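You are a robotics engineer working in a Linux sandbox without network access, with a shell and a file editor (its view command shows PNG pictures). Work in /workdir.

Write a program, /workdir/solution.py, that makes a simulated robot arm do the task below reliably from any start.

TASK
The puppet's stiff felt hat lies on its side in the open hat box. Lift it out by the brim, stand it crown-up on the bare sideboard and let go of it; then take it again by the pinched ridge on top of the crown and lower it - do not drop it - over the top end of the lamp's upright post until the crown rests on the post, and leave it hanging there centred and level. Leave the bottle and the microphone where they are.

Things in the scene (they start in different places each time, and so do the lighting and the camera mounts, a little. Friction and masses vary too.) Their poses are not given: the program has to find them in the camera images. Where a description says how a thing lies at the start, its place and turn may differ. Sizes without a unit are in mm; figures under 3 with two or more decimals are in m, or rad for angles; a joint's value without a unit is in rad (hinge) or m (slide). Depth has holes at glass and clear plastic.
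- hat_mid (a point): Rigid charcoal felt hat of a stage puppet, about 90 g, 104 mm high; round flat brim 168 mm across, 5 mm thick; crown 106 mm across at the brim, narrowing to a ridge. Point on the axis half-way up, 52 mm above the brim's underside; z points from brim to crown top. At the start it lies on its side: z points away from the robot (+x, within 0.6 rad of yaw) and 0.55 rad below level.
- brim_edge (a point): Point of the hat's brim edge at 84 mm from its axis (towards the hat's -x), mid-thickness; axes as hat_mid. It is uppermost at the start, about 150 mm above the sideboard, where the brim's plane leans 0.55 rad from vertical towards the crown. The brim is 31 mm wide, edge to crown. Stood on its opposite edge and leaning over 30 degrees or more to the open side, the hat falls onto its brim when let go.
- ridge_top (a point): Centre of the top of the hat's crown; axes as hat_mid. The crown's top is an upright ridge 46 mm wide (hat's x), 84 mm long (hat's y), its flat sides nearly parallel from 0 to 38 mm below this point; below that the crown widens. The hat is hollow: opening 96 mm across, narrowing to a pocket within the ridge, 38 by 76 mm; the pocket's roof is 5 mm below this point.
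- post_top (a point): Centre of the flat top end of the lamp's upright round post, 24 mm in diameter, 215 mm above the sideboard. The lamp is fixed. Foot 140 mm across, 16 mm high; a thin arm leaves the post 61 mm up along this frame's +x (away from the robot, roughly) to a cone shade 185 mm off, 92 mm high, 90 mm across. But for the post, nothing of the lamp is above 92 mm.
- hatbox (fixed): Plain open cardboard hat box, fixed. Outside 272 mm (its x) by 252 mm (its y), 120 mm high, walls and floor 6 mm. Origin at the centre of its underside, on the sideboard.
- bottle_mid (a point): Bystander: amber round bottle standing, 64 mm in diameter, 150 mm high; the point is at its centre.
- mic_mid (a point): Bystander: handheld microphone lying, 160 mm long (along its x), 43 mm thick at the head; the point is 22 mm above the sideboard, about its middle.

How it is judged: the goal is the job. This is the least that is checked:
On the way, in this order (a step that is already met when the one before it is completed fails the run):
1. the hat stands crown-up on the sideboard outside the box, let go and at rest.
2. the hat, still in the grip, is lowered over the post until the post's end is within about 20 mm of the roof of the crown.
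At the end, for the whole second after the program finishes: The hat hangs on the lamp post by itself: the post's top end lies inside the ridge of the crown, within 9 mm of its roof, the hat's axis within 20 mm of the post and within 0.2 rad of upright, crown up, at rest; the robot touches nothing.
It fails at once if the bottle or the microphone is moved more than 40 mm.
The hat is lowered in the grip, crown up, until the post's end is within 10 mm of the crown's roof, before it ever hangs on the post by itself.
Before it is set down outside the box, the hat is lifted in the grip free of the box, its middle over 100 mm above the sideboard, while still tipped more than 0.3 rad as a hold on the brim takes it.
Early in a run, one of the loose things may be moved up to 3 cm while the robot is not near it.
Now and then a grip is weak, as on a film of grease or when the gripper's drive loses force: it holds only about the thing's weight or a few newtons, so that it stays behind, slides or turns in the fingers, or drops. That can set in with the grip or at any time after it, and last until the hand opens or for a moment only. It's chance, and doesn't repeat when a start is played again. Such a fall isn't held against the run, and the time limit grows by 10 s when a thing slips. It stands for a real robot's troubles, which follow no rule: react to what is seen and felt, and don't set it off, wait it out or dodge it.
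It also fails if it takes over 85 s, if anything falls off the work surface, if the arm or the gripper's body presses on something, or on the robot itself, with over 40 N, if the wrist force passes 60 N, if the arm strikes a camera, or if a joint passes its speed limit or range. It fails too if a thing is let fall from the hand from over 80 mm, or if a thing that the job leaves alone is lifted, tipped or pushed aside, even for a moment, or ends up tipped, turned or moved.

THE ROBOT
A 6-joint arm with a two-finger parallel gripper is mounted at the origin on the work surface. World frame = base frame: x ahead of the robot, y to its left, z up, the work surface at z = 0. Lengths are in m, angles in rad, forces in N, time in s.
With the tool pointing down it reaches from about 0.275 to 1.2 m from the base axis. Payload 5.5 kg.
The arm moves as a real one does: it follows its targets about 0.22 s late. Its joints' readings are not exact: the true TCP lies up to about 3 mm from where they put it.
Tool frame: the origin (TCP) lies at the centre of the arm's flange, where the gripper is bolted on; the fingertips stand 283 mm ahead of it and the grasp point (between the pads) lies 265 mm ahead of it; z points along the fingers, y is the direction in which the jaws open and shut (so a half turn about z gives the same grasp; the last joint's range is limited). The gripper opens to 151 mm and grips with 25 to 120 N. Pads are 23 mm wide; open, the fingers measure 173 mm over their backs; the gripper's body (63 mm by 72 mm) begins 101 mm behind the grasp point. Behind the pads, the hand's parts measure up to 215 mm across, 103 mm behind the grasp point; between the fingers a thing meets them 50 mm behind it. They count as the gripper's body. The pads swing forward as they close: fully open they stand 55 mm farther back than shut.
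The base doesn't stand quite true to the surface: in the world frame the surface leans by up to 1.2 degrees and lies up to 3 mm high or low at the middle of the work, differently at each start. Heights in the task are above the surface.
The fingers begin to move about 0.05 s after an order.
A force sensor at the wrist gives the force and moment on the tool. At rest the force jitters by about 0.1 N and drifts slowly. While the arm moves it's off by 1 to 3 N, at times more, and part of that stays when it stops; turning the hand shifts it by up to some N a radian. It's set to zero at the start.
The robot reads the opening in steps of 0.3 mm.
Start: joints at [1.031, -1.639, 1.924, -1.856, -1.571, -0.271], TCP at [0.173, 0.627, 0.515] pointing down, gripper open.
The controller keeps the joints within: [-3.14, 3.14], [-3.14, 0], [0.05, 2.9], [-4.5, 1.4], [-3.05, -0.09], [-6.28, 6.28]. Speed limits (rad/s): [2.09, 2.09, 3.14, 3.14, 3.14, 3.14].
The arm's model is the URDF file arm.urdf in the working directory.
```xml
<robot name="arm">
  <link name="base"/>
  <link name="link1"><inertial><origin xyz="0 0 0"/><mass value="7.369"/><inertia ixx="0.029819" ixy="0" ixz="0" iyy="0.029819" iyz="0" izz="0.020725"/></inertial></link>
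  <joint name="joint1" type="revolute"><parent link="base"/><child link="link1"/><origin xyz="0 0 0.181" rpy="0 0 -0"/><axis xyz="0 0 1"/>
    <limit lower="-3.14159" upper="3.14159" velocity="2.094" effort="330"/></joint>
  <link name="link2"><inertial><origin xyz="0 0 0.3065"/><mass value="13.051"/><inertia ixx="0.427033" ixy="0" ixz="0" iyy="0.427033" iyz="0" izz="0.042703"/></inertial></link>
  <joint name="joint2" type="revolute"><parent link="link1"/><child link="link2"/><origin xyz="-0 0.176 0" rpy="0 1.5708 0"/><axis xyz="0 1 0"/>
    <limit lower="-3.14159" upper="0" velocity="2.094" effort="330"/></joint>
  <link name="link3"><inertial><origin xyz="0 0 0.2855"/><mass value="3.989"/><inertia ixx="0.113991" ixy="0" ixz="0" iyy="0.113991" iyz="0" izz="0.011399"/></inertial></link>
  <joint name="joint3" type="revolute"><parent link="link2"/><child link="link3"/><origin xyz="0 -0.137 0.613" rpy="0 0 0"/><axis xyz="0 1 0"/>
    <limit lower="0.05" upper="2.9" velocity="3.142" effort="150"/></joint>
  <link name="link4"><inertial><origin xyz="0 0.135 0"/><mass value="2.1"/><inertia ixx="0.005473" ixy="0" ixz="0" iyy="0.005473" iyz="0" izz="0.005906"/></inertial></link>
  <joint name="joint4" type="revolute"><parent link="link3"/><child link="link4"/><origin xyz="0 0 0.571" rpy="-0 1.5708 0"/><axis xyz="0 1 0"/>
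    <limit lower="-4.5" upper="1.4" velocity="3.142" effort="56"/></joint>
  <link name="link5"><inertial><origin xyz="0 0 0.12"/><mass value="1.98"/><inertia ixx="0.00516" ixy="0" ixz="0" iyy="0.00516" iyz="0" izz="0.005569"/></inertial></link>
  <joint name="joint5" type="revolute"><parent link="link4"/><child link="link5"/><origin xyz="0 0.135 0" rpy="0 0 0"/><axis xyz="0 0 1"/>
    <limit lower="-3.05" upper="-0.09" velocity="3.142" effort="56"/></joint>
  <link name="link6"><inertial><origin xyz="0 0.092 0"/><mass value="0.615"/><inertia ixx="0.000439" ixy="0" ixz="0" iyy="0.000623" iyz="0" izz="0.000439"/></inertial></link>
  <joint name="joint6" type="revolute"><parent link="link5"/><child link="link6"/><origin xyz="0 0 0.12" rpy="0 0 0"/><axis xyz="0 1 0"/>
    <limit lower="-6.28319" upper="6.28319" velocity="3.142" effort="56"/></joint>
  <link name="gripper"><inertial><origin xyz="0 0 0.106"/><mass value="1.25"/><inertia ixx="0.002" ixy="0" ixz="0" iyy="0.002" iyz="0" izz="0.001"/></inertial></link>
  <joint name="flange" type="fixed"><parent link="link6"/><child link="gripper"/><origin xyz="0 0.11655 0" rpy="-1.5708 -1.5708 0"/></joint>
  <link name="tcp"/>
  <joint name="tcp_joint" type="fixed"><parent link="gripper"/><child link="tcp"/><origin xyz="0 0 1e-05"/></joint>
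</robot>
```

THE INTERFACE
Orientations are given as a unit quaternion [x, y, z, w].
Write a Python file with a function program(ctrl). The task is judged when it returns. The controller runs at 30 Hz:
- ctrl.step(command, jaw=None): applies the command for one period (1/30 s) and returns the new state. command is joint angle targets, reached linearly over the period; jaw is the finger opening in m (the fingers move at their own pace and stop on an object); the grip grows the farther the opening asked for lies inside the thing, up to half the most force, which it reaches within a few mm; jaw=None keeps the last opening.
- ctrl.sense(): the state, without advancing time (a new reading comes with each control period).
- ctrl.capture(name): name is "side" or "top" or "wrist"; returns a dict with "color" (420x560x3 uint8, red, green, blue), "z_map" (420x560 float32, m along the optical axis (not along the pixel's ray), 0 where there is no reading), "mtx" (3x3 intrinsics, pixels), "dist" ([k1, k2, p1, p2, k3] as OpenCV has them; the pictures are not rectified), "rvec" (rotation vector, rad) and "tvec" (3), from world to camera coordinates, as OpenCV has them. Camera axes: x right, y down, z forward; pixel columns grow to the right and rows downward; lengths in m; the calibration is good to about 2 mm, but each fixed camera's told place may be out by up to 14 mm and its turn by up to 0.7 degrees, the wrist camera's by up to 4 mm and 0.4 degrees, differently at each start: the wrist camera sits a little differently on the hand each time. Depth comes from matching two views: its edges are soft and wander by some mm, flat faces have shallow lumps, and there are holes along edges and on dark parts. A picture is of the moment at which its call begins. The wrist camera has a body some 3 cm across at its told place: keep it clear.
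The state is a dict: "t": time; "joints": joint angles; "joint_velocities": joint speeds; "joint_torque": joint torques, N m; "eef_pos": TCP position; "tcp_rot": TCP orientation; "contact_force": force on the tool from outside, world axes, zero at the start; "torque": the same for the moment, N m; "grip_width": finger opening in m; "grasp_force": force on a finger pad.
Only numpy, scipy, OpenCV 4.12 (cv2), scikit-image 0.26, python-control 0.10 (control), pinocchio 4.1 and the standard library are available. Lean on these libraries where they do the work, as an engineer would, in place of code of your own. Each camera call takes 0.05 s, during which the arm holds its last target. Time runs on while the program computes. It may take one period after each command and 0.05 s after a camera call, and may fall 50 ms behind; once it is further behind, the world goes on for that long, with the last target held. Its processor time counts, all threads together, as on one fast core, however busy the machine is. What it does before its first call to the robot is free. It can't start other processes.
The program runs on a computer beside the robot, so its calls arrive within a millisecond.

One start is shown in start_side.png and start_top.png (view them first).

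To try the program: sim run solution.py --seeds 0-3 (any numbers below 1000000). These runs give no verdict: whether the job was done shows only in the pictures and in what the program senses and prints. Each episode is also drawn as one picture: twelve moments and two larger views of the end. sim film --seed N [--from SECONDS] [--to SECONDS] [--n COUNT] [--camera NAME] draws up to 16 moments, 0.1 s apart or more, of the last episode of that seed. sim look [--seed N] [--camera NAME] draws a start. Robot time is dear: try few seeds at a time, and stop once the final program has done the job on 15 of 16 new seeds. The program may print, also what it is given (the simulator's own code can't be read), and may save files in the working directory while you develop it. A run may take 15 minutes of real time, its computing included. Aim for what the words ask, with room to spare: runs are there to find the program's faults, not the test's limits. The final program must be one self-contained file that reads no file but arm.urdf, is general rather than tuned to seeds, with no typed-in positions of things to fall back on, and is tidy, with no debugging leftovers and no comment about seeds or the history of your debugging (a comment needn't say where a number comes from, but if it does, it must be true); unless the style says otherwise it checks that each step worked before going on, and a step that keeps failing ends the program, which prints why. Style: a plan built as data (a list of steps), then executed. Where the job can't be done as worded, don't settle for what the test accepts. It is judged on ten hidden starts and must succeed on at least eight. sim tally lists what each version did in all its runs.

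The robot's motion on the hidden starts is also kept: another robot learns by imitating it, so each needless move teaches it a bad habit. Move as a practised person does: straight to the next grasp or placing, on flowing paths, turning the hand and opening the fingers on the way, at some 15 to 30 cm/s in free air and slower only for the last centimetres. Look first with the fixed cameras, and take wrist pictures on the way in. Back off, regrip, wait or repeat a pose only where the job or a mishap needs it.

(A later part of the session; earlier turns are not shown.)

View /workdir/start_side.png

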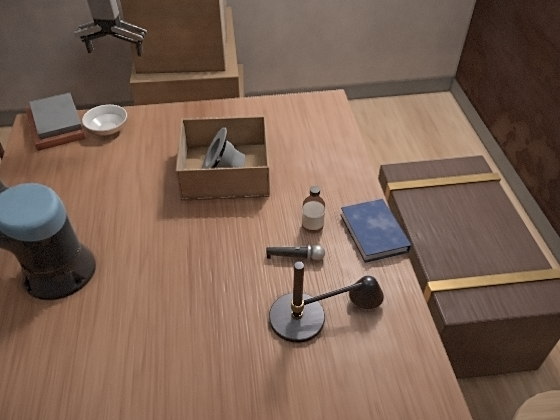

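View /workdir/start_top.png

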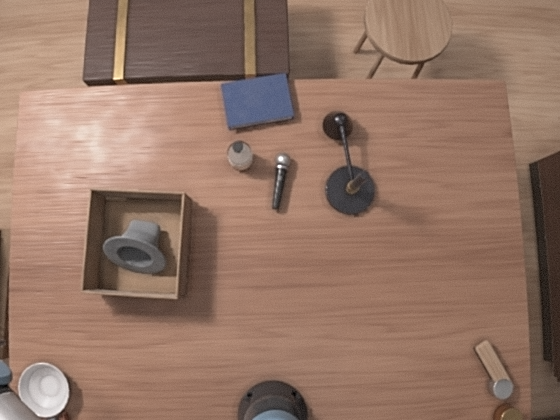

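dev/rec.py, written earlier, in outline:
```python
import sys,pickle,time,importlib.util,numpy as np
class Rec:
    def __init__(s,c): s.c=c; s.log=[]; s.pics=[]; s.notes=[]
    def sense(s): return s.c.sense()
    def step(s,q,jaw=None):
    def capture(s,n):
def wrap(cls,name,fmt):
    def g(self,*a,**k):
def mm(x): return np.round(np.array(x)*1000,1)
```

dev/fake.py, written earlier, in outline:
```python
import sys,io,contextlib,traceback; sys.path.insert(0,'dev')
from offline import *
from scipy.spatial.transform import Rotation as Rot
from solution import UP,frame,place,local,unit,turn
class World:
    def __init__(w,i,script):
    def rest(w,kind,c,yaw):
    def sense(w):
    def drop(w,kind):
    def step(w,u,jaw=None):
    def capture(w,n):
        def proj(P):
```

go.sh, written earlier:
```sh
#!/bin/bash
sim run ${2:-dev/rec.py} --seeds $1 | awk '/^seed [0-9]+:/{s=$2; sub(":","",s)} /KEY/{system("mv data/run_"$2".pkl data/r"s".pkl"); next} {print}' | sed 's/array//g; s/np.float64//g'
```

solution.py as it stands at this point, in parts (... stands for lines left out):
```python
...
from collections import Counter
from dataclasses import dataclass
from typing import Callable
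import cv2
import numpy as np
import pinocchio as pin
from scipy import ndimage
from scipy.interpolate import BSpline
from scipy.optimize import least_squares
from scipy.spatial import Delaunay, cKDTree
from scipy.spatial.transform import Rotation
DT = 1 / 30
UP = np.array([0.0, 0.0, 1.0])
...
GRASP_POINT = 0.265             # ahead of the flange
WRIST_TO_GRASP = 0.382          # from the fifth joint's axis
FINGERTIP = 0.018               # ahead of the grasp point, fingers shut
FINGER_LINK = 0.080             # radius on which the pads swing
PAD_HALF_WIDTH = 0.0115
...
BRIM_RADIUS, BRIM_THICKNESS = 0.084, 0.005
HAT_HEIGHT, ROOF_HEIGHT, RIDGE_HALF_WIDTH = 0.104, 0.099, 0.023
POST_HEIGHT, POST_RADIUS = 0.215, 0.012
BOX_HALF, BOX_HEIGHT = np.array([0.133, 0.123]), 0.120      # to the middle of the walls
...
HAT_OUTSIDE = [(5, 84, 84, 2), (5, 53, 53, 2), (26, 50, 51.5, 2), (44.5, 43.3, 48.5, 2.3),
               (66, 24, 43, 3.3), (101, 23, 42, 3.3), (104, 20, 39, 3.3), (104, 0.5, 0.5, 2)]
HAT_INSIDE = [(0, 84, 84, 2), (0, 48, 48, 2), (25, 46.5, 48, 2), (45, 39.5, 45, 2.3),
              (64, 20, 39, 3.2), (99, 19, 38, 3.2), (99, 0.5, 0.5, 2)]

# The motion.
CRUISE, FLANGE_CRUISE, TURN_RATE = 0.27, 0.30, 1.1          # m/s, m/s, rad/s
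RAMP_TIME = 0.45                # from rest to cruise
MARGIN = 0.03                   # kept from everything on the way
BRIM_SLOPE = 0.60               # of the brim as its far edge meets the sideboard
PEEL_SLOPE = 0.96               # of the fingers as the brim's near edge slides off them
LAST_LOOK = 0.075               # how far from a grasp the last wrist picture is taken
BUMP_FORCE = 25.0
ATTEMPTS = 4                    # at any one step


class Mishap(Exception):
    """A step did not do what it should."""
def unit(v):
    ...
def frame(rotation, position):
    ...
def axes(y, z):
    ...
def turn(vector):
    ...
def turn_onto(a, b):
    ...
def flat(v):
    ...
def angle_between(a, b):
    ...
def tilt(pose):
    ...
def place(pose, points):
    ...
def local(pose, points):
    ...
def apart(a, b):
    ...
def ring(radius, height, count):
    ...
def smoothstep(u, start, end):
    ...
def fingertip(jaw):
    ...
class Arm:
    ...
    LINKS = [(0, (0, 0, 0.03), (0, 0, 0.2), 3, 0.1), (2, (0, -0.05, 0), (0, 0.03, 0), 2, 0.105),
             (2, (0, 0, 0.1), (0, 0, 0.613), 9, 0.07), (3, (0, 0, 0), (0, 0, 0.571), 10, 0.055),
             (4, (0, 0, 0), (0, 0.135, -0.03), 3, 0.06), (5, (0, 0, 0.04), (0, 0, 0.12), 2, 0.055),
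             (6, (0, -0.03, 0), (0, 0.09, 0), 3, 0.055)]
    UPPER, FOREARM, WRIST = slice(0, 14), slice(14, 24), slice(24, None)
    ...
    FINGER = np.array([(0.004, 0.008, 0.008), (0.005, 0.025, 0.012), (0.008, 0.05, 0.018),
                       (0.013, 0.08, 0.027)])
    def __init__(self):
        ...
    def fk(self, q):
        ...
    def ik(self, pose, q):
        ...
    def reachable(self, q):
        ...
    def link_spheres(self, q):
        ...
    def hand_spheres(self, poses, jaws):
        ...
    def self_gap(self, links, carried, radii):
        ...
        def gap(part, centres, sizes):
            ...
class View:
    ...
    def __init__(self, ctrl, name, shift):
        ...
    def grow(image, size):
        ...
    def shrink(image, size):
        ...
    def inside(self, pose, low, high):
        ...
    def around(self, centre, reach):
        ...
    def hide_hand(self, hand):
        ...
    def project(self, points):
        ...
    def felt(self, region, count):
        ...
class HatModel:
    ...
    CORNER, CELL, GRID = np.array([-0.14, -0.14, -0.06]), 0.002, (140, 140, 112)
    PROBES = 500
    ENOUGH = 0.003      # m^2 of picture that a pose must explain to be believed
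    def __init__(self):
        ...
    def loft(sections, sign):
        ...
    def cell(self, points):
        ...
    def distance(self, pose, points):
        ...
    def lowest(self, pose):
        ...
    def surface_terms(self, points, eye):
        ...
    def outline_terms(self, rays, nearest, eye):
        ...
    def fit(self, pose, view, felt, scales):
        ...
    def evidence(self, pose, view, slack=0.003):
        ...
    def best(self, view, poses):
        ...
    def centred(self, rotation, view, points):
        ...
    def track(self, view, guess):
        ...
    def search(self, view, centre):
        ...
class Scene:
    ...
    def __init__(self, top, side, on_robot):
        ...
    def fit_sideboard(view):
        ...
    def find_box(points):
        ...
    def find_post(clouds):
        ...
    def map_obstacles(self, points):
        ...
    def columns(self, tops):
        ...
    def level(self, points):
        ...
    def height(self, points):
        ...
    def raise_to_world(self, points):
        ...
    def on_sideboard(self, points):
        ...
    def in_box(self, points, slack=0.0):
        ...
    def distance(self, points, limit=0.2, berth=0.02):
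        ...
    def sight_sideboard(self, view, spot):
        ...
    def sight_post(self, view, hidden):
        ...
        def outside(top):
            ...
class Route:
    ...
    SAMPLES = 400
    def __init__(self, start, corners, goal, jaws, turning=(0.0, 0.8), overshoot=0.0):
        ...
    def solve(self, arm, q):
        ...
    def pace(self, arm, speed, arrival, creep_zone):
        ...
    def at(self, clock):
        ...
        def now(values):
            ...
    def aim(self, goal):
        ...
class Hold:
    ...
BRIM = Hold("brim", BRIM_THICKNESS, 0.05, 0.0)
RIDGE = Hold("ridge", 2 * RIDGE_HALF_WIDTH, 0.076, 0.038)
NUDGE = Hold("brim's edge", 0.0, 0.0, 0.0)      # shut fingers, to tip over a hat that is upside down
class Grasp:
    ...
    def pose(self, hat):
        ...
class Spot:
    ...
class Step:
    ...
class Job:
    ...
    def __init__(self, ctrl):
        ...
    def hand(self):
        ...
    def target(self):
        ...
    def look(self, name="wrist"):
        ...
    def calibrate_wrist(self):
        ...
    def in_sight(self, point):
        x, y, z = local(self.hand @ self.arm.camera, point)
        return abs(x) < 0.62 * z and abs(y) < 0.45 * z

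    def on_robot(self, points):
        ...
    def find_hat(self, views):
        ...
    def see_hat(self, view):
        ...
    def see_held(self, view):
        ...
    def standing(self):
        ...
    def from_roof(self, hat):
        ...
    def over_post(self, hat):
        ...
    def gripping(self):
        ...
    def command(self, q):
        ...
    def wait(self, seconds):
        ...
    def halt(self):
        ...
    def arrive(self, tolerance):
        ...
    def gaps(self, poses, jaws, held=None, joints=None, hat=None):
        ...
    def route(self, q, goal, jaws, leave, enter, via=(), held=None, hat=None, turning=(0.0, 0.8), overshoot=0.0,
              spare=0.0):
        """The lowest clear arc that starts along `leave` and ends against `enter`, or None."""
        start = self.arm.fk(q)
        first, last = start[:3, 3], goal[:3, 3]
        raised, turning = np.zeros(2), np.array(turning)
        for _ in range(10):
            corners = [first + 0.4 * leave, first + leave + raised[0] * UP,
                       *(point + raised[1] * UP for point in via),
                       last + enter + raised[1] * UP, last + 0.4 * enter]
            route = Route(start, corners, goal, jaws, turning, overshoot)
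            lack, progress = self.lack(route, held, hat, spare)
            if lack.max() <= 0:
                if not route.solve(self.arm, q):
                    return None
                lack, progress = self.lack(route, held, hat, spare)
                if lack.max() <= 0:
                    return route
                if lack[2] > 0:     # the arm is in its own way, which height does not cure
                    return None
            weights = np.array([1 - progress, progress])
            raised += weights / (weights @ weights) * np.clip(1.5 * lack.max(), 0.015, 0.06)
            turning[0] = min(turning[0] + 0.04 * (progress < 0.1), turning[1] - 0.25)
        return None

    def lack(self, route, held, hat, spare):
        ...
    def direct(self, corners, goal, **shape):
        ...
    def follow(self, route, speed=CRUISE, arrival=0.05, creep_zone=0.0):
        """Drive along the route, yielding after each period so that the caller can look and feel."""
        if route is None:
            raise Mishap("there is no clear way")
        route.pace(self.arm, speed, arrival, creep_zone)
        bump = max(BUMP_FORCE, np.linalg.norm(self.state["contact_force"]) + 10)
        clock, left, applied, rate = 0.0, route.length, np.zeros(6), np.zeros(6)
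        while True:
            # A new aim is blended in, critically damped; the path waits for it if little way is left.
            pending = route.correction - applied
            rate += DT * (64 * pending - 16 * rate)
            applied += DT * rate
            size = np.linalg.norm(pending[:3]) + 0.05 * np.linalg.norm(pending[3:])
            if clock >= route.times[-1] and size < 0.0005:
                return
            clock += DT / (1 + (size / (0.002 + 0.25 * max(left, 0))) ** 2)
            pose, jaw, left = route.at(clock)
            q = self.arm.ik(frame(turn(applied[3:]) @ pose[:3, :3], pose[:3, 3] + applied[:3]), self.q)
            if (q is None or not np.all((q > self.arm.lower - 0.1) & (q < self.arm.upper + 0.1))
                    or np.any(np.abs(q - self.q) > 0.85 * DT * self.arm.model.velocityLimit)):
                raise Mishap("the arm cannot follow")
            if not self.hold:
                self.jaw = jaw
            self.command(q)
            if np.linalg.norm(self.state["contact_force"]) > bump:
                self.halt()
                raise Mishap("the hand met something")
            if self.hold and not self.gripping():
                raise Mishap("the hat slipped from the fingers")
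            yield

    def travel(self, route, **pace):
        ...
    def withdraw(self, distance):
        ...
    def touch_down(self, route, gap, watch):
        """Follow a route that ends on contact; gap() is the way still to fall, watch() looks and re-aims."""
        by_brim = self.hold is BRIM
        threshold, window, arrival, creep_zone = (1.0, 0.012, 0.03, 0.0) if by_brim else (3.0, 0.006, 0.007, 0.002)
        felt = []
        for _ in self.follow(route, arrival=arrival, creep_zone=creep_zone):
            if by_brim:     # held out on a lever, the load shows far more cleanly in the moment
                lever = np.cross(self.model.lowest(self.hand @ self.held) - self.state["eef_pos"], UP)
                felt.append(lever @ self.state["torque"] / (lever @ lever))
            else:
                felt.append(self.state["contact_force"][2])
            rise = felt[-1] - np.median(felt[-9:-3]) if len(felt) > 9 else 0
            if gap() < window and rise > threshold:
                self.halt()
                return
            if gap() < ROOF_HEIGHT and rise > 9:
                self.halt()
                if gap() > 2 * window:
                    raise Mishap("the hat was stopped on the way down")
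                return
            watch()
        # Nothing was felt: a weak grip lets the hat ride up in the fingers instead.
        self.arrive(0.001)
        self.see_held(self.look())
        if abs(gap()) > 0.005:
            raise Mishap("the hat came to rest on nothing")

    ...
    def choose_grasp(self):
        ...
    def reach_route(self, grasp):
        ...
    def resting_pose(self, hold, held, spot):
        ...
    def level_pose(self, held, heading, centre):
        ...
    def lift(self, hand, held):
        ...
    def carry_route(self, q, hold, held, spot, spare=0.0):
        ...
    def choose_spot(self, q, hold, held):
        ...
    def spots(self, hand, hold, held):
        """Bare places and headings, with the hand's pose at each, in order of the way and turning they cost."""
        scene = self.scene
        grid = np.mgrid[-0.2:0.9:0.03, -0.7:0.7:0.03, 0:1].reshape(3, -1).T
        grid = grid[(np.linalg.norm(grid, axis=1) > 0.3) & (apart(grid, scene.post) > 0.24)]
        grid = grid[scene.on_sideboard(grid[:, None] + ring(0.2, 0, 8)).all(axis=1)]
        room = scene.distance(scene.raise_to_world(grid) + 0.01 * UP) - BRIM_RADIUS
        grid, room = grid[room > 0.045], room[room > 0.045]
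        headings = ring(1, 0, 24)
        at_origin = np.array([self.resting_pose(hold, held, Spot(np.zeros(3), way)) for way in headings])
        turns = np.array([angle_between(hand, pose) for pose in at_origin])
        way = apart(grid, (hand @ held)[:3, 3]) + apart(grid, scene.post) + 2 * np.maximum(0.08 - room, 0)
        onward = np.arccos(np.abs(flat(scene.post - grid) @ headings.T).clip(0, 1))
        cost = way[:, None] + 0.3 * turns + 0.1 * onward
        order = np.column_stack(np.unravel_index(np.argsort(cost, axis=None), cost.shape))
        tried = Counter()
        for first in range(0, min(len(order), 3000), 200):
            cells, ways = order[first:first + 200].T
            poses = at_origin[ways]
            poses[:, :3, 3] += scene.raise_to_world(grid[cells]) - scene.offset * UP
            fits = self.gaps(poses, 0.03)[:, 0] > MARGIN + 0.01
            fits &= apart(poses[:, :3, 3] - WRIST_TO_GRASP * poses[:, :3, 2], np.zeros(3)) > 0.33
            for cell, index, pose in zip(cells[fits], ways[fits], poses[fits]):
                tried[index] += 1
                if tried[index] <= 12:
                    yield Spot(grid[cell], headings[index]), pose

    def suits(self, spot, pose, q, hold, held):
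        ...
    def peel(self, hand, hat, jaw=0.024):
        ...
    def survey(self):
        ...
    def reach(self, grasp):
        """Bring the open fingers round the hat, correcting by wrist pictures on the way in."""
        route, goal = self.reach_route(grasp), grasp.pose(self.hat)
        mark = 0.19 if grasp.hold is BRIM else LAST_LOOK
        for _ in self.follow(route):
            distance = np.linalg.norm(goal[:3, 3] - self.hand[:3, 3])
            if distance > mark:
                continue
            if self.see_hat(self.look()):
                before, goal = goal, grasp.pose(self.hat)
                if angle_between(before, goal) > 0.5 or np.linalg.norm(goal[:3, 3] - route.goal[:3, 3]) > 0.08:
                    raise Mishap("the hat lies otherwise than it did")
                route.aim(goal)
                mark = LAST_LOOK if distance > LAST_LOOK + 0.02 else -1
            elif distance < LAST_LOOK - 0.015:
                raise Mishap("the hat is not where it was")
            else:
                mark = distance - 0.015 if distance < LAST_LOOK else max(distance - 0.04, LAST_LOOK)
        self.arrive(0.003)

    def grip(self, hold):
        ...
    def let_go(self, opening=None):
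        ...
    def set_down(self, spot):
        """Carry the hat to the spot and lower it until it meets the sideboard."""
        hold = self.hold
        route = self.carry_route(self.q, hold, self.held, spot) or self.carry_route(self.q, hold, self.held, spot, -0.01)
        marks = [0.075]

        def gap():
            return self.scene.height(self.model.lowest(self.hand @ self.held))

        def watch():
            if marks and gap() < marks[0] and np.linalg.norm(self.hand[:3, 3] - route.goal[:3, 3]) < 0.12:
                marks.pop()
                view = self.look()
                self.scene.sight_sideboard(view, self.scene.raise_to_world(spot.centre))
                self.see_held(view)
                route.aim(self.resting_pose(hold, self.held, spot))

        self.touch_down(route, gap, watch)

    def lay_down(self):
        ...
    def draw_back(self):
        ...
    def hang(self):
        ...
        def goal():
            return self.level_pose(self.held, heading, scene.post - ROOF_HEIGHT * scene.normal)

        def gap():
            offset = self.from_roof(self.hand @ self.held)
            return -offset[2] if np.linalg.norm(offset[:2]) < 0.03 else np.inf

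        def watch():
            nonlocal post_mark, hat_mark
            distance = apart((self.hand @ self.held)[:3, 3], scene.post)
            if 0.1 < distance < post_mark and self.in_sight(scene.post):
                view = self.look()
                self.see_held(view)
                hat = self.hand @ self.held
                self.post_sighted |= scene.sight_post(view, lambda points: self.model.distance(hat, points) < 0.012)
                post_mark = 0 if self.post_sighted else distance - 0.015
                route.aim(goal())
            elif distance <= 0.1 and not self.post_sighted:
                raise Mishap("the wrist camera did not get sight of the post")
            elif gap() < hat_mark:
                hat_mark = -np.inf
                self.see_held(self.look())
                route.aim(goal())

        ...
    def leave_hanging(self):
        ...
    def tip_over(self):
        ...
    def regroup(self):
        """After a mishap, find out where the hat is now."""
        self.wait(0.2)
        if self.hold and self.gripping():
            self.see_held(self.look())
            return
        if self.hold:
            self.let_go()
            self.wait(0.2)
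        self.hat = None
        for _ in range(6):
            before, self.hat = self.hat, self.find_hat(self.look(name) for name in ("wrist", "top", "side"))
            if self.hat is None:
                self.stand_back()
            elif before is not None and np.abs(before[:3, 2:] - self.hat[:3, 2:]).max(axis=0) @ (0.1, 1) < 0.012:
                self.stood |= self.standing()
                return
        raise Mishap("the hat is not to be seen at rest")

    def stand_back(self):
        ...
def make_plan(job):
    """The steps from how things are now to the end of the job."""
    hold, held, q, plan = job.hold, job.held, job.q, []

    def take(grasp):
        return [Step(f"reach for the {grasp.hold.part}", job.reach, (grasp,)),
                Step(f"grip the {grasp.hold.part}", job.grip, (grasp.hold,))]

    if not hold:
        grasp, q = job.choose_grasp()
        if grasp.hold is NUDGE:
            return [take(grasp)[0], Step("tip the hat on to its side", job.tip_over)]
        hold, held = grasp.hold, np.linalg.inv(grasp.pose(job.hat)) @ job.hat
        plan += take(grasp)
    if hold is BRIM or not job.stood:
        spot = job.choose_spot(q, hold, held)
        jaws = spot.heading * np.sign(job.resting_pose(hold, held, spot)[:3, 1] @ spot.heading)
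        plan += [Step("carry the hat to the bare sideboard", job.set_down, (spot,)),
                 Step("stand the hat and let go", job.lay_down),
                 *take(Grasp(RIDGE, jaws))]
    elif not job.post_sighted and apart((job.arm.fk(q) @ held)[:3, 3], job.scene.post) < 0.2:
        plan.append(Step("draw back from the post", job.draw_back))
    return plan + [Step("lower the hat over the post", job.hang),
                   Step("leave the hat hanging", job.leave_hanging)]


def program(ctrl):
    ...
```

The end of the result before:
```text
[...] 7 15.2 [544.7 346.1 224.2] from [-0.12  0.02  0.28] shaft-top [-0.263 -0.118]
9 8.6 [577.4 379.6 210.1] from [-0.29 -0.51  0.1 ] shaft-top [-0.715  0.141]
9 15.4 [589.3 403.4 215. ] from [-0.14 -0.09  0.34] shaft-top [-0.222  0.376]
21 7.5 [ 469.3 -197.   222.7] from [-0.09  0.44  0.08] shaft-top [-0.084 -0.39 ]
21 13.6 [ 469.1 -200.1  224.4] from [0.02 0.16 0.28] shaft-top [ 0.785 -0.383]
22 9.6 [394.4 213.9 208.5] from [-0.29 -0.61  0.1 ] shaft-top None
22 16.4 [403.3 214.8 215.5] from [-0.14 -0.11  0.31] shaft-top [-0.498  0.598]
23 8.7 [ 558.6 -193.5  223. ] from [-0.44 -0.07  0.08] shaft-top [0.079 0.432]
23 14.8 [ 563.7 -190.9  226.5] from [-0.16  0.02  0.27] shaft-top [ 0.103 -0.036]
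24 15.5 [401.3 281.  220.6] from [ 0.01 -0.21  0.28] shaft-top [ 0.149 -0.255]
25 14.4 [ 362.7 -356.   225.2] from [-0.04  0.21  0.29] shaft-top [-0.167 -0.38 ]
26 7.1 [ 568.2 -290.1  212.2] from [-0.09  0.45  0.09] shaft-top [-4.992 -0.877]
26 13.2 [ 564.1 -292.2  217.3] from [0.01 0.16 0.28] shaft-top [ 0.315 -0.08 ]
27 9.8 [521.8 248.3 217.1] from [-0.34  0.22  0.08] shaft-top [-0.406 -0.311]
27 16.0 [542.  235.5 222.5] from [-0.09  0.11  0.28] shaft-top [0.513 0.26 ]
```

```bash
cd /workdir; export OMP_NUM_THREADS=1; python3 - <<'E'
s=open('solution.py').read()
def rep(a,b):
    global s
    assert s.count(a)==1,(s.count(a),a); s=s.replace(a,b)
rep('''        x, y, z = local(self.hand @ self.arm.camera, point)
        return abs(x) < 0.62 * z and abs(y) < 0.45 * z
''','''        """Whether the wrist camera has the point in its picture and clear of the fingers."""
        camera = self.hand @ self.arm.camera
        x, y, z = seen = local(camera, point)
        fingers = local(camera, self.arm.hand_spheres(self.hand[None], self.jaw)[0, :-1])
        clear = np.linalg.norm(np.cross(fingers, unit(seen)), axis=1) > 0.8 * self.arm.hand_radii[:-1]
        return abs(x) < 0.62 * z and abs(y) < 0.45 * z and clear.all()
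''')
rep('''            if distance > mark:
''','''            if distance > mark or (distance > LAST_LOOK and not self.in_sight(place(self.hat, 0.03 * UP[None])[0])):
''')
rep("scene.post) > 0.24)]","scene.post) > 0.21)]")
rep("job.scene.post) < 0.2:","job.scene.post) < 0.18:")
open('solution.py','w').write(s)
E
cat > dev/drop.py <<'E'
import sys,pickle,json; sys.path.insert(0,'/workdir/dev')
import rec, numpy as np
PLAN={}
for k,v in json.load(open('/workdir/dev/drops.json')).items():
    PLAN['%.6f'%abs(pickle.load(open(f'/workdir/data/s{k}.pkl','rb'))['top']['tvec'][0])]=v
class Drop(rec.Rec):
    n=0; on=False; t0=None; w=0
    def step(s,q,jaw=None):
        st=s.c.sense(); n,delay=PLAN['%.6f'%abs(s.pics[0][2]['tvec'][0])]
        on=st['grasp_force']>10
        if on and not s.on:
            s.n+=1
            if s.n==n: s.t0=st['t']; s.w=.005 if st['grip_width']<.02 else .046
        s.on=on
        if s.t0 and delay<st['t']-s.t0<delay+.4: jaw=max(jaw,s.w+.012)
        return super().step(q,jaw)
def program(ctrl): rec.program(ctrl,Drop)
E
echo '{"0":[1,0.5],"1":[1,1.0],"4":[1,1.8],"5":[1,2.7],"6":[2,1.0],"8":[2,1.9],"10":[2,2.7]}' > dev/drops.json
python3 - <<'E'
import sys; sys.path.insert(0,'dev')
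from fake import *
for i in range(22): run(i,(0,'none',i,0))
E
dev/go.sh 0,4,10 dev/drop.py 2>&1 | grep -v -E "printed" | cut -c1-170
```

```text
0 (0, 'none', 0, 0) OK  t 17 way 2.2 worst -9 (15.88, np.float64(0.06), ['hung']) ['B', 'stood', 'R', 'hung'] [] 
1 (0, 'none', 1, 0) OK  t 18 way 2.5 worst -7 (16.72, 0.044, ['R']) ['B', 'stood', 'R', 'hung'] [] 
2 (0, 'none', 2, 0) OK  t 16 way 2.1 worst -6 (15.18, np.float64(0.06), ['hung']) ['B', 'stood', 'R', 'hung'] [] 
3 (0, 'none', 3, 0) OK  t 19 way 2.9 worst -6 (18.55, np.float64(0.06), ['hung']) ['B', 'stood', 'R', 'hung'] [] 
4 (0, 'none', 4, 0) OK  t 17 way 2.2 worst -4 (15.68, np.float64(0.06), ['hung']) ['B', 'stood', 'R', 'hung'] [] 
5 (0, 'none', 5, 0) OK  t 18 way 2.6 worst -6 (17.45, np.float64(0.055), ['hung']) ['B', 'stood', 'R', 'hung'] [] 
6 (0, 'none', 6, 0) OK  t 17 way 2.2 worst -8 (15.98, np.float64(0.06), ['hung']) ['B', 'stood', 'R', 'hung'] [] 
7 (0, 'none', 7, 0) OK  t 18 way 2.6 worst -8 (17.15, np.float64(0.055), ['hung']) ['B', 'stood', 'R', 'hung'] [] 
8 (0, 'none', 8, 0) OK  t 17 way 2.1 worst -9 (15.75, np.float64(0.06), ['hung']) ['B', 'stood', 'R', 'hung'] [] 
9 (0, 'none', 9, 0) OK  t 18 way 2.7 worst -7 (17.05, 0.044, ['R']) ['B', 'stood', 'R', 'hung'] [] 
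10 (0, 'none', 10, 0) OK  t 17 way 2.2 worst -5 (16.12, np.float64(0.055), ['hung']) ['B', 'stood', 'R', 'hung'] [] 
11 (0, 'none', 11, 0) OK  t 17 way 2.2 worst -9 (16.05, np.float64(0.06), ['hung']) ['B', 'stood', 'R', 'hung'] [] 
12 (0, 'none', 12, 0) OK  t 18 way 2.6 worst -10 (16.92, 0.044, ['R']) ['B', 'stood', 'R', 'hung'] [] 
13 (0, 'none', 13, 0) OK  t 19 way 2.6 worst -9 (17.58, np.float64(0.055), ['hung']) ['B', 'stood', 'R', 'hung'] [] 
14 (0, 'none', 14, 0) OK  t 18 way 2.5 worst -10 (16.52, 0.044, ['R']) ['B', 'stood', 'R', 'hung'] [] 
15 (0, 'none', 15, 0) OK  t 16 way 2.2 worst -5 (15.52, np.float64(0.06), ['hung']) ['B', 'stood', 'R', 'hung'] [] 
16 (0, 'none', 16, 0) OK  t 19 way 2.8 worst -5 (18.32, np.float64(0.06), ['hung']) ['B', 'stood', 'R', 'hung'] [] 
17 (0, 'none', 17, 0) OK  t 17 way 2.2 worst -7 (15.88, np.float64(0.06), ['hung']) ['B', 'stood', 'R', 'hung'] [] 
18 (0, 'none', 18, 0) OK  t 19 way 2.6 worst -10 (17.65, np.float64(0.055), ['hung']) ['B', 'stood', 'R', 'hung'] [] 
19 (0, 'none', 19, 0) OK  t 19 way 2.7 worst -8 (17.85, np.float64(0.055), ['hung']) ['B', 'stood', 'R', 'hung'] [] 
20 (0, 'none', 20, 0) OK  t 18 way 2.7 worst -6 (17.02, 0.044, ['R']) ['B', 'stood', 'R', 'hung'] [] 
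21 (0, 'none', 21, 0) OK  t 16 way 2.2 worst -5 (15.52, np.float64(0.06), ['hung']) ['B', 'stood', 'R', 'hung'] [] 
seed 0: ran (22.27 s, 0.24 s of it while the program computed)
  peaks (forces smoothed over 0.04 s; joint_speed as a share of its limit): {'wrist_N': 14.76, 'joint_speed': 0.45}
      0.0 s  look the scene over
           find_hat (([475.2, 376.5,  87.7]), ([ 0.806,  0.311, -0.503]))
      0.1 s  reach for the brim
           see_hat ('1.82', True, ([463.8, 373.7,  90.6]), ([ 0.788,  0.319, -0.526]), 'h', (83.9))
           see_hat ('2.54', True, ([465.4, 373.7,  91.3]), ([ 0.787,  0.318, -0.529]), 'h', (84.7))
      3.4 s  grip the brim
           grip ((1.8), 44.11476851318184, ([-1.777, -0.263,  1.401]))
      3.9 s  carry the hat to the bare sideboard
      4.4 s  failed to carry the hat to the bare sideboard: the hat slipped from the fingers
      4.4 s  find the hat again
           find_hat (([457.6, 368. ,  83.4]), ([ 0.792,  0.318, -0.521]))
           find_hat (([456.3, 368.4,  86.2]), ([ 0.785,  0.328, -0.525]))
      5.3 s  reach for the brim
           see_hat ('5.47', True, ([466.6, 375.3,  91. ]), ([ 0.785,  0.325, -0.527]), 'h', (84.3))
           see_hat ('5.99', True, ([466.7, 374.9,  91.6]), ([ 0.78 ,  0.331, -0.531]), 'h', (84.9))
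      6.7 s  grip the brim
           grip ((1.8), 44.05744289537239, ([-1.814,  0.125,  1.406]))
      7.2 s  carry the hat to the bare sideboard
           see_held ('10.91', None, ([ 0.6, -2.8, 79.8]), ([-0.002,  1.   ,  0.016]))
           touch_down ('11.76', 'gap', (-2.4), ([-2.84 , -2.353,  1.36 ]))
     11.8 s  stand the hat and let go
           see_hat ('13.09', True, ([462.3,  84.6,   6.3]), ([ 0.004, -0.001,  1.   ]), 'h', (0.3))
     13.1 s  reach for the ridge
           see_hat ('14.38', True, ([462.6,  86.4,   7.4]), ([ 0.   , -0.006,  1.   ]), 'h', (1.4))
     15.4 s  grip the ridge
           grip ((44.2), 60.229705641877445, ([-7.023, -2.172, 13.914]))
     15.7 s  lower the hat over the post
           see_held ('17.39', None, ([ 0.1, -0.1, 89.6]), ([ 0.004, -0.   , -1.   ]))
           sight_post ('17.39', True, ([ 614.2, -243.7,  220.3]), 'shift', ([-0.7, -4. ,  8.8]), 'h', (220.2))
           see_held ('18.44', None, ([ 0.1,  0.3, 89.6]), ([ 0.003,  0.   , -1.   ]))
           touch_down ('19.86', 'gap', (-0.9), ([-3.694, -2.651,  5.207]))
     19.9 s  leave the hat hanging
           see_hat ('20.93', True, ([ 615.9, -243.6,  120.4]), ([-0.009, -0.008,  1.   ]), 'h', (120.3))
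    The hat hangs on the post, 1.0 mm off centre, tilted 0.012 rad, its roof -0.9 mm above the post's end.
seed 4: ran (24.08 s, 0.28 s of it while the program computed)
  peaks (forces smoothed over 0.04 s; joint_speed as a share of its limit): {'wrist_N': 15.33, 'joint_speed': 0.44}
      0.0 s  look the scene over
           find_hat (([532.1, 287.2,  78.1]), ([ 0.828, -0.146, -0.542]))
      0.1 s  reach for the brim
           see_hat ('2.23', True, ([536.5, 282.8,  81.8]), ([ 0.837, -0.138, -0.53 ]), 'h', (83.5))
           see_hat ('2.92', True, ([537.9, 282. ,  82. ]), ([ 0.833, -0.13 , -0.538]), 'h', (83.7))
      3.9 s  grip the brim
           grip ((2.1), 46.45359112755614, ([ 1.113, -0.988,  3.938]))
      4.3 s  carry the hat to the bare sideboard
      6.2 s  failed to carry the hat to the bare sideboard: the hat slipped from the fingers
      6.2 s  find the hat again
           find_hat (([432.6, -29.9,  81. ]), ([ 0.895, -0.17 , -0.412]))
           find_hat (([435.7, -75.3,  77. ]), ([ 0.881,  0.069, -0.469]))
           find_hat (([ 448.7, -112.8,   75.4]), ([ 0.791,  0.319, -0.522]))
           find_hat (([ 467.3, -156.8,   76.9]), ([ 0.71 ,  0.554, -0.434]))
           find_hat (([ 463.4, -150.7,   77.1]), ([ 0.723,  0.529, -0.444]))
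      7.5 s  reach for the brim
           see_hat ('8.85', True, ([ 456.9, -117.2,   78.7]), ([ 0.768,  0.356, -0.533]), 'h', (78.7))
           see_hat ('9.87', True, ([ 454.2, -108.4,   78.6]), ([ 0.796,  0.273, -0.54 ]), 'h', (78.6))
     10.7 s  grip the brim
           grip ((2.1), 46.13440085363436, ([2.433, 2.491, 3.008]))
     11.1 s  carry the hat to the bare sideboard
           see_held ('12.28', None, ([ 0. ,  1.2, 80. ]), ([ 0.004, -1.   ,  0.008]))
           touch_down ('14.10', 'gap', (0.5), ([-0.069,  0.807,  1.378]))
     14.1 s  stand the hat and let go
           see_hat ('15.43', True, ([ 430.7, -128.4,    4.6]), ([0.009, 0.012, 1.   ]), 'h', (-0.0))
     15.4 s  reach for the ridge
           see_hat ('16.72', True, ([ 430.9, -127.2,    4.9]), ([0.01 , 0.002, 1.   ]), 'h', (0.4))
     17.7 s  grip the ridge
           grip ((44.4), 60.344144900421384, ([-3.04 ,  4.281, 14.461]))
     18.1 s  lower the hat over the post
           see_held ('19.37', None, ([-0.3, -0.9, 89.8]), ([ 0.005,  0.003, -1.   ]))
           sight_post ('19.37', True, ([ 507.7, -369.1,  219.3]), 'shift', ([13.3, -5.9,  4.9]), 'h', (216.0))
           see_held ('20.45', None, ([-0.2, -0.7, 89.9]), ([ 0.004,  0.002, -1.   ]))
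           touch_down ('21.67', 'gap', (0.6), ([-0.208,  2.938,  4.314]))
     21.7 s  leave the hat hanging
           see_hat ('22.73', True, ([ 506.5, -368.7,  120.9]), ([0.011, 0.   , 1.   ]), 'h', (117.5))
    The hat hangs on the post, 0.5 mm off centre, tilted 0.011 rad, its roof 0.6 mm above the post's end.
seed 10: ran (22.12 s, 0.16 s of it while the program computed)
  peaks (forces smoothed over 0.04 s; joint_speed as a share of its limit): {'wrist_N': 14.18, 'joint_speed': 0.5}
      0.0 s  look the scene over
           find_hat (([524.6, 230.8,  81. ]), ([ 0.84 , -0.053, -0.54 ]))
      0.1 s  reach for the brim
           see_hat ('2.38', True, ([522. , 227.7,  84. ]), ([ 0.844, -0.068, -0.532]), 'h', (82.4))
           see_hat ('3.03', True, ([523.8, 227.9,  84. ]), ([ 0.84 , -0.08 , -0.537]), 'h', (82.4))
      4.0 s  grip the brim
           grip ((2.1), 46.0932732379473, ([0.316, 0.293, 3.785]))
      4.5 s  carry the hat to the bare sideboard
           see_held ('8.08', None, ([-0.1, -2.5, 78.8]), ([0.001, 1.   , 0.015]))
           touch_down ('8.93', 'gap', (-1.8), ([ 0.019, -0.868,  0.815]))
      8.9 s  stand the hat and let go
           see_hat ('10.27', True, ([431.2, -36.8,   3.6]), ([0.016, 0.002, 1.   ]), 'h', (-0.2))
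     10.3 s  reach for the ridge
           see_hat ('11.55', True, ([431.3, -36.1,   3.9]), ([ 0.013, -0.007,  1.   ]), 'h', (0.1))
     12.6 s  grip the ridge
           grip ((44.4), 60.48113463123315, ([-3.243,  0.619, 13.566]))
     12.9 s  lower the hat over the post
           see_held ('14.27', None, ([ 0.2,  0.4, 89.7]), ([ 0.001,  0.   , -1.   ]))
           sight_post ('14.27', True, ([ 490.4, -274.3,  217.2]), 'shift', ([ 1.9, -4.1,  8. ]), 'h', (218.4))
           see_held ('15.32', None, ([ 0.2,  0.3, 89.7]), ([ 0.002,  0.   , -1.   ]))
     15.6 s  failed to lower the hat over the post: the hat slipped from the fingers
     15.6 s  find the hat again
           find_hat (([ 483.4, -258.8,  111.1]), ([ 0.023, -0.04 ,  0.999]))
           find_hat (([ 483.8, -259.8,  110.1]), ([ 0.032, -0.015,  0.999]))
     16.5 s  failed to plan: the hat lies where the hand cannot take it
     16.5 s  find the hat again
           find_hat (([ 489.9, -274.2,  117.7]), ([ 0.009, -0.003,  1.   ]))
           find_hat (([ 489.6, -274.1,  117.7]), ([ 0.012, -0.005,  1.   ]))
     16.9 s  reach for the ridge
           see_hat ('17.04', True, ([ 489.8, -274.3,  117.8]), ([ 0.01 , -0.004,  1.   ]), 'h', (118.9))
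     17.5 s  grip the ridge
           grip ((44.4), 60.46558465401489, ([ 0.206, -0.225,  8.763]))
     17.8 s  lower the hat over the post
           see_held ('17.86', None, ([ 0.2,  0.3, 90.1]), ([-0.001,  0.001, -1.   ]))
           touch_down ('19.71', 'gap', (-0.5), ([-0.105,  0.145,  4.656]))
     19.7 s  leave the hat hanging
           see_hat ('20.77', True, ([ 489.5, -274. ,  117.7]), ([ 0.013, -0.005,  1.   ]), 'h', (118.8))
    The hat hangs on the post, 0.6 mm off centre, tilted 0.014 rad, its roof -0.5 mm above the post's end.
seed 0 drawn, picture: /workdir/pics/film_38_0.png
seed 4 drawn, picture: /workdir/pics/film_38_4.png
seed 10 drawn, picture: /workdir/pics/film_38_10.png
3 run
```

```bash
cd /workdir; export OMP_NUM_THREADS=1; python3 - <<'E'
s=open('solution.py').read()
def rep(a,b):
    global s
    assert s.count(a)==1,(s.count(a),a); s=s.replace(a,b)
rep('''yielding after each period so that the caller can look and feel."""''','''yielding the way left after each period so that the caller can look and feel."""''')
rep("            yield\n","            yield left\n")
rep('''        for _ in self.follow(route, arrival=arrival, creep_zone=creep_zone):
            if by_brim:''','''        for left in self.follow(route, arrival=arrival, creep_zone=creep_zone):
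            watch(left)
            if left > (0.08 if by_brim else 0.15) or left > route.length / 2:
                continue
            if by_brim:''')
rep('''                return
            watch()
''','''                return
''')
rep('''        def watch():
            if marks and gap() < marks[0] and np.linalg.norm(self.hand[:3, 3] - route.goal[:3, 3]) < 0.12:
                marks.pop()
''','''        def watch(left):
            nonlocal looked
            if not looked and left < 0.06 and gap() < LAST_LOOK:
                looked = True
''')
rep("        marks = [0.075]\n","        looked = False\n")
rep("        def watch():\n            nonlocal post_mark","        def watch(left):\n            nonlocal post_mark")
rep("elif gap() < hat_mark:","elif left < hat_mark and gap() < hat_mark:")
rep("how far from a grasp the last wrist","how far from a goal the last wrist")
rep('''        for _ in range(6):
            before, self.hat = self.hat, self.find_hat(self.look(name) for name in ("wrist", "top", "side"))
            if self.hat is None:
                self.stand_back()
            elif before is not None and np.abs(before[:3, 2:] - self.hat[:3, 2:]).max(axis=0) @ (0.1, 1) < 0.012:
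''','''        for _ in range(10):
            before, self.hat = self.hat, self.find_hat(self.look(name) for name in ("top", "side", "wrist"))
            if self.hat is None:
                self.stand_back()
                continue
            self.see_hat(self.look())       # the wrist camera is the truer one, where it can see
            if before is not None and np.linalg.norm(before[:3, 2:] - self.hat[:3, 2:], axis=0) @ (0.1, 1) < 0.01:
''')
open('solution.py','w').write(s)
E
cat > dev/flip.py <<'E'
# development only: leaves the hat upside down at the first set-down, then lets the program recover
import sys; sys.path.insert(0,'/workdir/dev')
import rec, numpy as np
S=rec.S; orig=S.Job.set_down
def set_down(j,spot):
    S.Job.set_down=orig
    for yaw in (2.1,-2.1,1.8,-1.8,2.4,-2.4,1.5,-1.5):
        h=np.array([np.cos(yaw),np.sin(yaw),0]); a=.2
        g=S.frame(S.axes(-S.UP*np.cos(a)-h*np.sin(a),h*np.cos(a)-S.UP*np.sin(a)),np.zeros(3)); P=S.place(g@j.held,j.model.points)
        g[:3,3]=j.scene.raise_to_world(spot.centre+[-.03,0,.006])-P[P[:,2].argmin()]
        if j.gaps(g[None],.005,j.held)[0,0]<.03: continue
        r=j.route(j.q,g,(.005,.005),.17*S.UP,.08*S.UP,held=j.held,turning=(.12,.85))
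        if r: break
    print('flip heading',yaw,r is not None)
    j.travel(r); j.arrive(.002); j.let_go(); j.wait(.3); j.withdraw(.06); j.arrive(.004)
    raise S.Mishap('staged')
S.Job.set_down=set_down
def program(ctrl): rec.program(ctrl)
E
(dev/go.sh 1,5,6,8 dev/drop.py; dev/go.sh 3 dev/flip.py) 2>&1 | grep -v -E "printed|see_held|sight_post| grip |look the" | cut -c1-170
```

```text
seed 1: ran (24.52 s, 0.24 s of it while the program computed)
  peaks (forces smoothed over 0.04 s; joint_speed as a share of its limit): {'wrist_N': 14.8, 'joint_speed': 0.45}
           find_hat (([ 589.9, -242.9,   72.5]), ([ 0.702,  0.486, -0.521]))
      0.1 s  reach for the brim
           see_hat ('4.21', False, ([ 589.9, -242.9,   72.5]), ([ 0.702,  0.486, -0.521]), 'h', (76.3))
           see_hat ('4.53', True, ([ 599.7, -260.4,   83.3]), ([ 0.715,  0.445, -0.539]), 'h', (87.4))
           see_hat ('4.78', True, ([ 600. , -261. ,   83.4]), ([ 0.71 ,  0.453, -0.539]), 'h', (87.5))
      6.1 s  carry the hat to the bare sideboard
      7.1 s  failed to carry the hat to the bare sideboard: the hat slipped from the fingers
      7.1 s  find the hat again
           find_hat (([ 630.8, -221. ,   78.2]), ([ 0.388,  0.766, -0.513]))
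           see_hat ('7.84', True, ([ 634.5, -221. ,   83. ]), ([ 0.336,  0.777, -0.532]), 'h', (87.7))
           find_hat (([ 636. , -223.5,   78.1]), ([ 0.337,  0.784, -0.521]))
           see_hat ('8.07', True, ([ 632.3, -220.1,   82.8]), ([ 0.35 ,  0.773, -0.529]), 'h', (87.5))
      8.1 s  reach for the brim
           see_hat ('8.16', True, ([ 635. , -221.3,   82.8]), ([ 0.333,  0.78 , -0.53 ]), 'h', (87.5))
           see_hat ('9.24', True, ([ 633.5, -219. ,   82.7]), ([ 0.355,  0.766, -0.535]), 'h', (87.3))
     10.4 s  carry the hat to the bare sideboard
           touch_down ('14.44', 'gap', (-3.9), ([-0.371,  0.618,  0.37 ]))
     14.4 s  stand the hat and let go
           see_hat ('15.81', True, ([401.1,  27.5,   5.1]), ([0.015, 0.011, 1.   ]), 'h', (0.5))
     15.8 s  reach for the ridge
           see_hat ('17.19', True, ([401.9,  30. ,   6. ]), ([0.012, 0.003, 1.   ]), 'h', (1.5))
     18.5 s  lower the hat over the post
           touch_down ('22.11', 'gap', (0.4), ([-0.976,  2.267,  5.791]))
     22.1 s  leave the hat hanging
           see_hat ('23.18', True, ([482.1, 234.6, 120.7]), ([ 0.016, -0.002,  1.   ]), 'h', (117.3))
    The hat hangs on the post, 1.0 mm off centre, tilted 0.016 rad, its roof 0.4 mm above the post's end.
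seed 5: ran (28.28 s, 0.13 s of it while the program computed)
  peaks (forces smoothed over 0.04 s; joint_speed as a share of its limit): {'wrist_N': 16.88, 'joint_speed': 0.39}
           find_hat (([ 472.9, -255.5,   72.6]), ([ 0.848, -0.154, -0.507]))
      0.1 s  reach for the brim
           see_hat ('3.78', True, ([ 475.5, -258.3,   75. ]), ([ 0.836, -0.166, -0.523]), 'h', (83.1))
           see_hat ('4.43', True, ([ 476.1, -258.6,   75.5]), ([ 0.834, -0.164, -0.527]), 'h', (83.6))
      5.8 s  carry the hat to the bare sideboard
      8.6 s  failed to carry the hat to the bare sideboard: the hat slipped from the fingers
      8.6 s  find the hat again
           find_hat (([536.5, -38.6,  78. ]), ([ 0.823, -0.502, -0.265]))
           see_hat ('9.20', True, ([537.8, -40. ,  81.4]), ([ 0.848, -0.468, -0.25 ]), 'h', (85.1))
           find_hat (([535.3, -39.3,  78.6]), ([ 0.848, -0.462, -0.26 ]))
           see_hat ('9.30', True, ([537.9, -40. ,  81.3]), ([ 0.848, -0.467, -0.249]), 'h', (85.0))
      9.3 s  reach for the brim
           see_hat ('9.38', True, ([537.9, -40.2,  81.4]), ([ 0.847, -0.469, -0.25 ]), 'h', (85.1))
           see_hat ('10.70', True, ([537.4, -40.4,  81.2]), ([ 0.842, -0.473, -0.259]), 'h', (84.9))
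     12.2 s  carry the hat to the bare sideboard
           touch_down ('15.47', 'gap', (-2.1), ([-0.517,  1.798, -0.486]))
     15.5 s  stand the hat and let go
           see_hat ('16.80', True, ([491.4, 106.6,   1.1]), ([-0.004, -0.026,  1.   ]), 'h', (-0.4))
     16.8 s  reach for the ridge
           see_hat ('18.08', True, ([492. , 106.8,   1.6]), ([-0.002, -0.019,  1.   ]), 'h', (0.1))
     19.4 s  lower the hat over the post
     20.0 s  failed to lower the hat over the post: the hat slipped from the fingers
     20.0 s  find the hat again
           find_hat (([485. , 108.6,  -0.5]), ([-0.017,  0.008,  1.   ]))
           see_hat ('20.63', True, ([491.8, 107.7,   1.6]), ([-0.002, -0.018,  1.   ]), 'h', (0.1))
           find_hat (([484.3, 106.9,   0.6]), ([-0.006,  0.017,  1.   ]))
           see_hat ('20.83', True, ([491.8, 107.7,   1.5]), ([-0.003, -0.02 ,  1.   ]), 'h', (0.0))
     20.8 s  reach for the ridge
           see_hat ('20.92', True, ([491.8, 107.7,   1.5]), ([-0.002, -0.02 ,  1.   ]), 'h', (-0.0))
     22.2 s  lower the hat over the post
           touch_down ('25.87', 'gap', (0.0), ([-0.753, -0.982,  6.057]))
     25.9 s  leave the hat hanging
           see_hat ('26.93', True, ([581. , 318. , 121.5]), ([-0.003, -0.018,  1.   ]), 'h', (115.7))
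    The hat hangs on the post, 0.3 mm off centre, tilted 0.019 rad, its roof -0.0 mm above the post's end.
seed 6: ran (22.45 s, 0.1 s of it while the program computed)
  peaks (forces smoothed over 0.04 s; joint_speed as a share of its limit): {'wrist_N': 14.47, 'joint_speed': 0.4}
           find_hat (([580.1, 299.3,  77.7]), ([ 0.777, -0.344, -0.527]))
      0.1 s  reach for the brim
           see_hat ('2.47', True, ([587.6, 302.6,  88.3]), ([ 0.77 , -0.349, -0.534]), 'h', (89.2))
           see_hat ('3.12', True, ([589.5, 301.5,  88.2]), ([ 0.775, -0.327, -0.541]), 'h', (89.0))
      4.6 s  carry the hat to the bare sideboard
           touch_down ('8.72', 'gap', (-3.6), ([ 0.571, -0.62 ,  1.589]))
      8.7 s  stand the hat and let go
           see_hat ('10.05', True, ([431.4,  44.7,   8.2]), ([ 0.017, -0.015,  1.   ]), 'h', (0.1))
     10.1 s  reach for the ridge
           see_hat ('11.37', True, ([433. ,  42.4,  10. ]), ([ 0.016, -0.007,  1.   ]), 'h', (1.8))
     12.7 s  lower the hat over the post
     13.8 s  failed to lower the hat over the post: the hat slipped from the fingers
     13.8 s  find the hat again
           find_hat (([489.3, -42. ,   0.6]), ([0.003, 0.013, 1.   ]))
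           see_hat ('14.45', True, ([480.7, -51.3,   9.6]), ([ 0.013, -0.007,  1.   ]), 'h', (1.8))
           find_hat (([489.2, -43. ,   1.8]), ([0.01 , 0.026, 1.   ]))
           see_hat ('14.60', True, ([480.6, -51.4,   9.7]), ([ 0.015, -0.007,  1.   ]), 'h', (1.9))
     14.6 s  reach for the ridge
           see_hat ('15.32', True, ([480.7, -51.2,   9.2]), ([ 0.015, -0.005,  1.   ]), 'h', (1.4))
     16.3 s  lower the hat over the post
           touch_down ('20.03', 'gap', (0.6), ([-0.123,  0.255,  5.85 ]))
     20.0 s  leave the hat hanging
           see_hat ('21.10', True, ([ 610., -321.,  123.]), ([ 0.014, -0.007,  1.   ]), 'h', (115.9))
    The hat hangs on the post, 0.2 mm off centre, tilted 0.016 rad, its roof 0.6 mm above the post's end.
seed 8: ran (29.9 s, 0.15 s of it while the program computed)
  peaks (forces smoothed over 0.04 s; joint_speed as a share of its limit): {'wrist_N': 15.67, 'joint_speed': 0.5}
           find_hat (([356.5, 264.3,  78.5]), ([ 0.844,  0.021, -0.535]))
      0.1 s  reach for the brim
           see_hat ('1.92', True, ([355.2, 270.3,  85.1]), ([ 0.849,  0.032, -0.528]), 'h', (85.6))
           see_hat ('2.63', True, ([357.5, 269.3,  84.5]), ([ 0.845,  0.05 , -0.533]), 'h', (85.0))
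      4.0 s  carry the hat to the bare sideboard
           touch_down ('8.27', 'gap', (-0.9), ([ 1.884, -0.442, -0.071]))
      8.3 s  stand the hat and let go
           see_hat ('9.60', True, ([430.6,  -6.9,   4.2]), ([0.014, 0.005, 1.   ]), 'h', (0.2))
      9.6 s  reach for the ridge
           see_hat ('10.88', True, ([432.3,  -3.8,   5.3]), ([ 0., -0.,  1.]), 'h', (1.3))
     12.2 s  lower the hat over the post
     14.2 s  failed to lower the hat over the post: the hat slipped from the fingers
     14.2 s  find the hat again
           find_hat (([445.6,  -9.2,  73.9]), ([ 0.202, -0.831, -0.519]))
           see_hat ('14.80', True, ([447.7,   7.5,  79. ]), ([ 0.161, -0.837, -0.523]), 'h', (75.3))
           find_hat (([447.1,   7.2,  74.1]), ([ 0.139, -0.839, -0.525]))
           see_hat ('14.90', True, ([449.4,  14.9,  81.9]), ([ 0.147, -0.833, -0.534]), 'h', (78.2))
     14.9 s  reach for the brim
           see_hat ('15.78', True, ([445.9,  13.3,  81.3]), ([ 0.156, -0.829, -0.538]), 'h', (77.5))
           see_hat ('16.30', True, ([445.3,  11.7,  79.2]), ([ 0.156, -0.832, -0.532]), 'h', (75.5))
     17.4 s  carry the hat to the bare sideboard
           touch_down ('20.10', 'gap', (-4.2), ([2.73 , 2.328, 1.328]))
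     20.1 s  stand the hat and let go
           see_hat ('21.43', True, ([ 399.1, -134.1,    3.1]), ([ 0.006, -0.012,  1.   ]), 'h', (-1.5))
     21.4 s  reach for the ridge
           see_hat ('22.72', True, ([ 399.8, -136.1,    5.2]), ([-0.   , -0.004,  1.   ]), 'h', (0.5))
     24.1 s  lower the hat over the post
           touch_down ('27.48', 'gap', (0.9), ([1.696, 2.093, 5.511]))
     27.5 s  leave the hat hanging
           see_hat ('28.55', True, ([ 548.8, -278.1,  121. ]), ([ 0.005, -0.002,  1.   ]), 'h', (117.1))
    The hat hangs on the post, 0.9 mm off centre, tilted 0.005 rad, its roof 1.2 mm above the post's end.
seed 1 drawn, picture: /workdir/pics/film_42_1.png
seed 5 drawn, picture: /workdir/pics/film_42_5.png
seed 6 drawn, picture: /workdir/pics/film_42_6.png
seed 8 drawn, picture: /workdir/pics/film_42_8.png
4 run
seed 3: ran (32.73 s, 0.18 s of it while the program computed)
  peaks (forces smoothed over 0.04 s; joint_speed as a share of its limit): {'wrist_N': 16.52, 'joint_speed': 0.5}
           find_hat (([ 439.2, -406.6,   80. ]), ([ 0.812, -0.268, -0.518]))
      0.1 s  reach for the brim
           see_hat ('4.23', True, ([ 438.4, -397.9,   78. ]), ([ 0.815, -0.265, -0.515]), 'h', (77.4))
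           see_hat ('4.85', True, ([ 439.1, -397.9,   77.3]), ([ 0.818, -0.273, -0.506]), 'h', (76.8))
      6.2 s  carry the hat to the bare sideboard
    flip heading -2.1 True
     11.9 s  failed to carry the hat to the bare sideboard: staged
     11.9 s  find the hat again
           find_hat (([438.5, -15.5, 104.8]), ([ 0.124,  0.176, -0.977]))
           see_hat ('12.12', True, ([438. ,  -2.4, 101.8]), ([ 0.155,  0.168, -0.974]), 'h', (102.7))
           find_hat (([438.1, -15.2, 104.7]), ([ 0.126,  0.184, -0.975]))
           see_hat ('12.27', True, ([439.5,  -2.6, 103.7]), ([ 0.123,  0.183, -0.975]), 'h', (104.6))
     12.3 s  reach for the brim's edge
           see_hat ('12.35', True, ([439.6,  -2.4, 102.3]), ([ 0.125,  0.18 , -0.976]), 'h', (103.3))
     15.0 s  tip the hat on to its side
           find_hat (([414.3, -30.9,  72.4]), ([ 0.602,  0.605, -0.52 ]))
           see_hat ('17.67', True, ([405.2, -31.1,  73.2]), ([ 0.598,  0.623, -0.504]), 'h', (74.7))
           find_hat (([412.9, -31.2,  71.3]), ([ 0.604,  0.621, -0.5  ]))
           see_hat ('17.82', True, ([405.2, -31.1,  73.4]), ([ 0.598,  0.623, -0.504]), 'h', (74.9))
     17.8 s  reach for the brim
           see_hat ('17.90', True, ([405.4, -31.2,  73.4]), ([ 0.599,  0.623, -0.503]), 'h', (74.9))
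           see_hat ('18.82', True, ([406.4, -29.3,  72.7]), ([ 0.603,  0.614, -0.509]), 'h', (74.2))
     20.0 s  carry the hat to the bare sideboard
           touch_down ('22.72', 'gap', (-2.7), ([-0.608, -0.676,  1.115]))
     22.7 s  stand the hat and let go
           see_hat ('24.05', True, ([402.9, 115.1,  -1.9]), ([-0.013,  0.001,  1.   ]), 'h', (-0.9))
     24.1 s  reach for the ridge
           see_hat ('25.37', True, ([404.2, 117.6,  -0.2]), ([-0.023, -0.004,  1.   ]), 'h', (0.7))
     26.7 s  lower the hat over the post
           touch_down ('30.32', 'gap', (0.5), ([-2.302, -0.974,  6.429]))
     30.3 s  leave the hat hanging
           see_hat ('31.38', True, ([451.8, 367.8, 118.7]), ([-0.021, -0.004,  1.   ]), 'h', (119.6))
    The hat hangs on the post, 0.2 mm off centre, tilted 0.021 rad, its roof 0.6 mm above the post's end.
seed 3 drawn, picture: /workdir/pics/film_43_3.png
1 run
```

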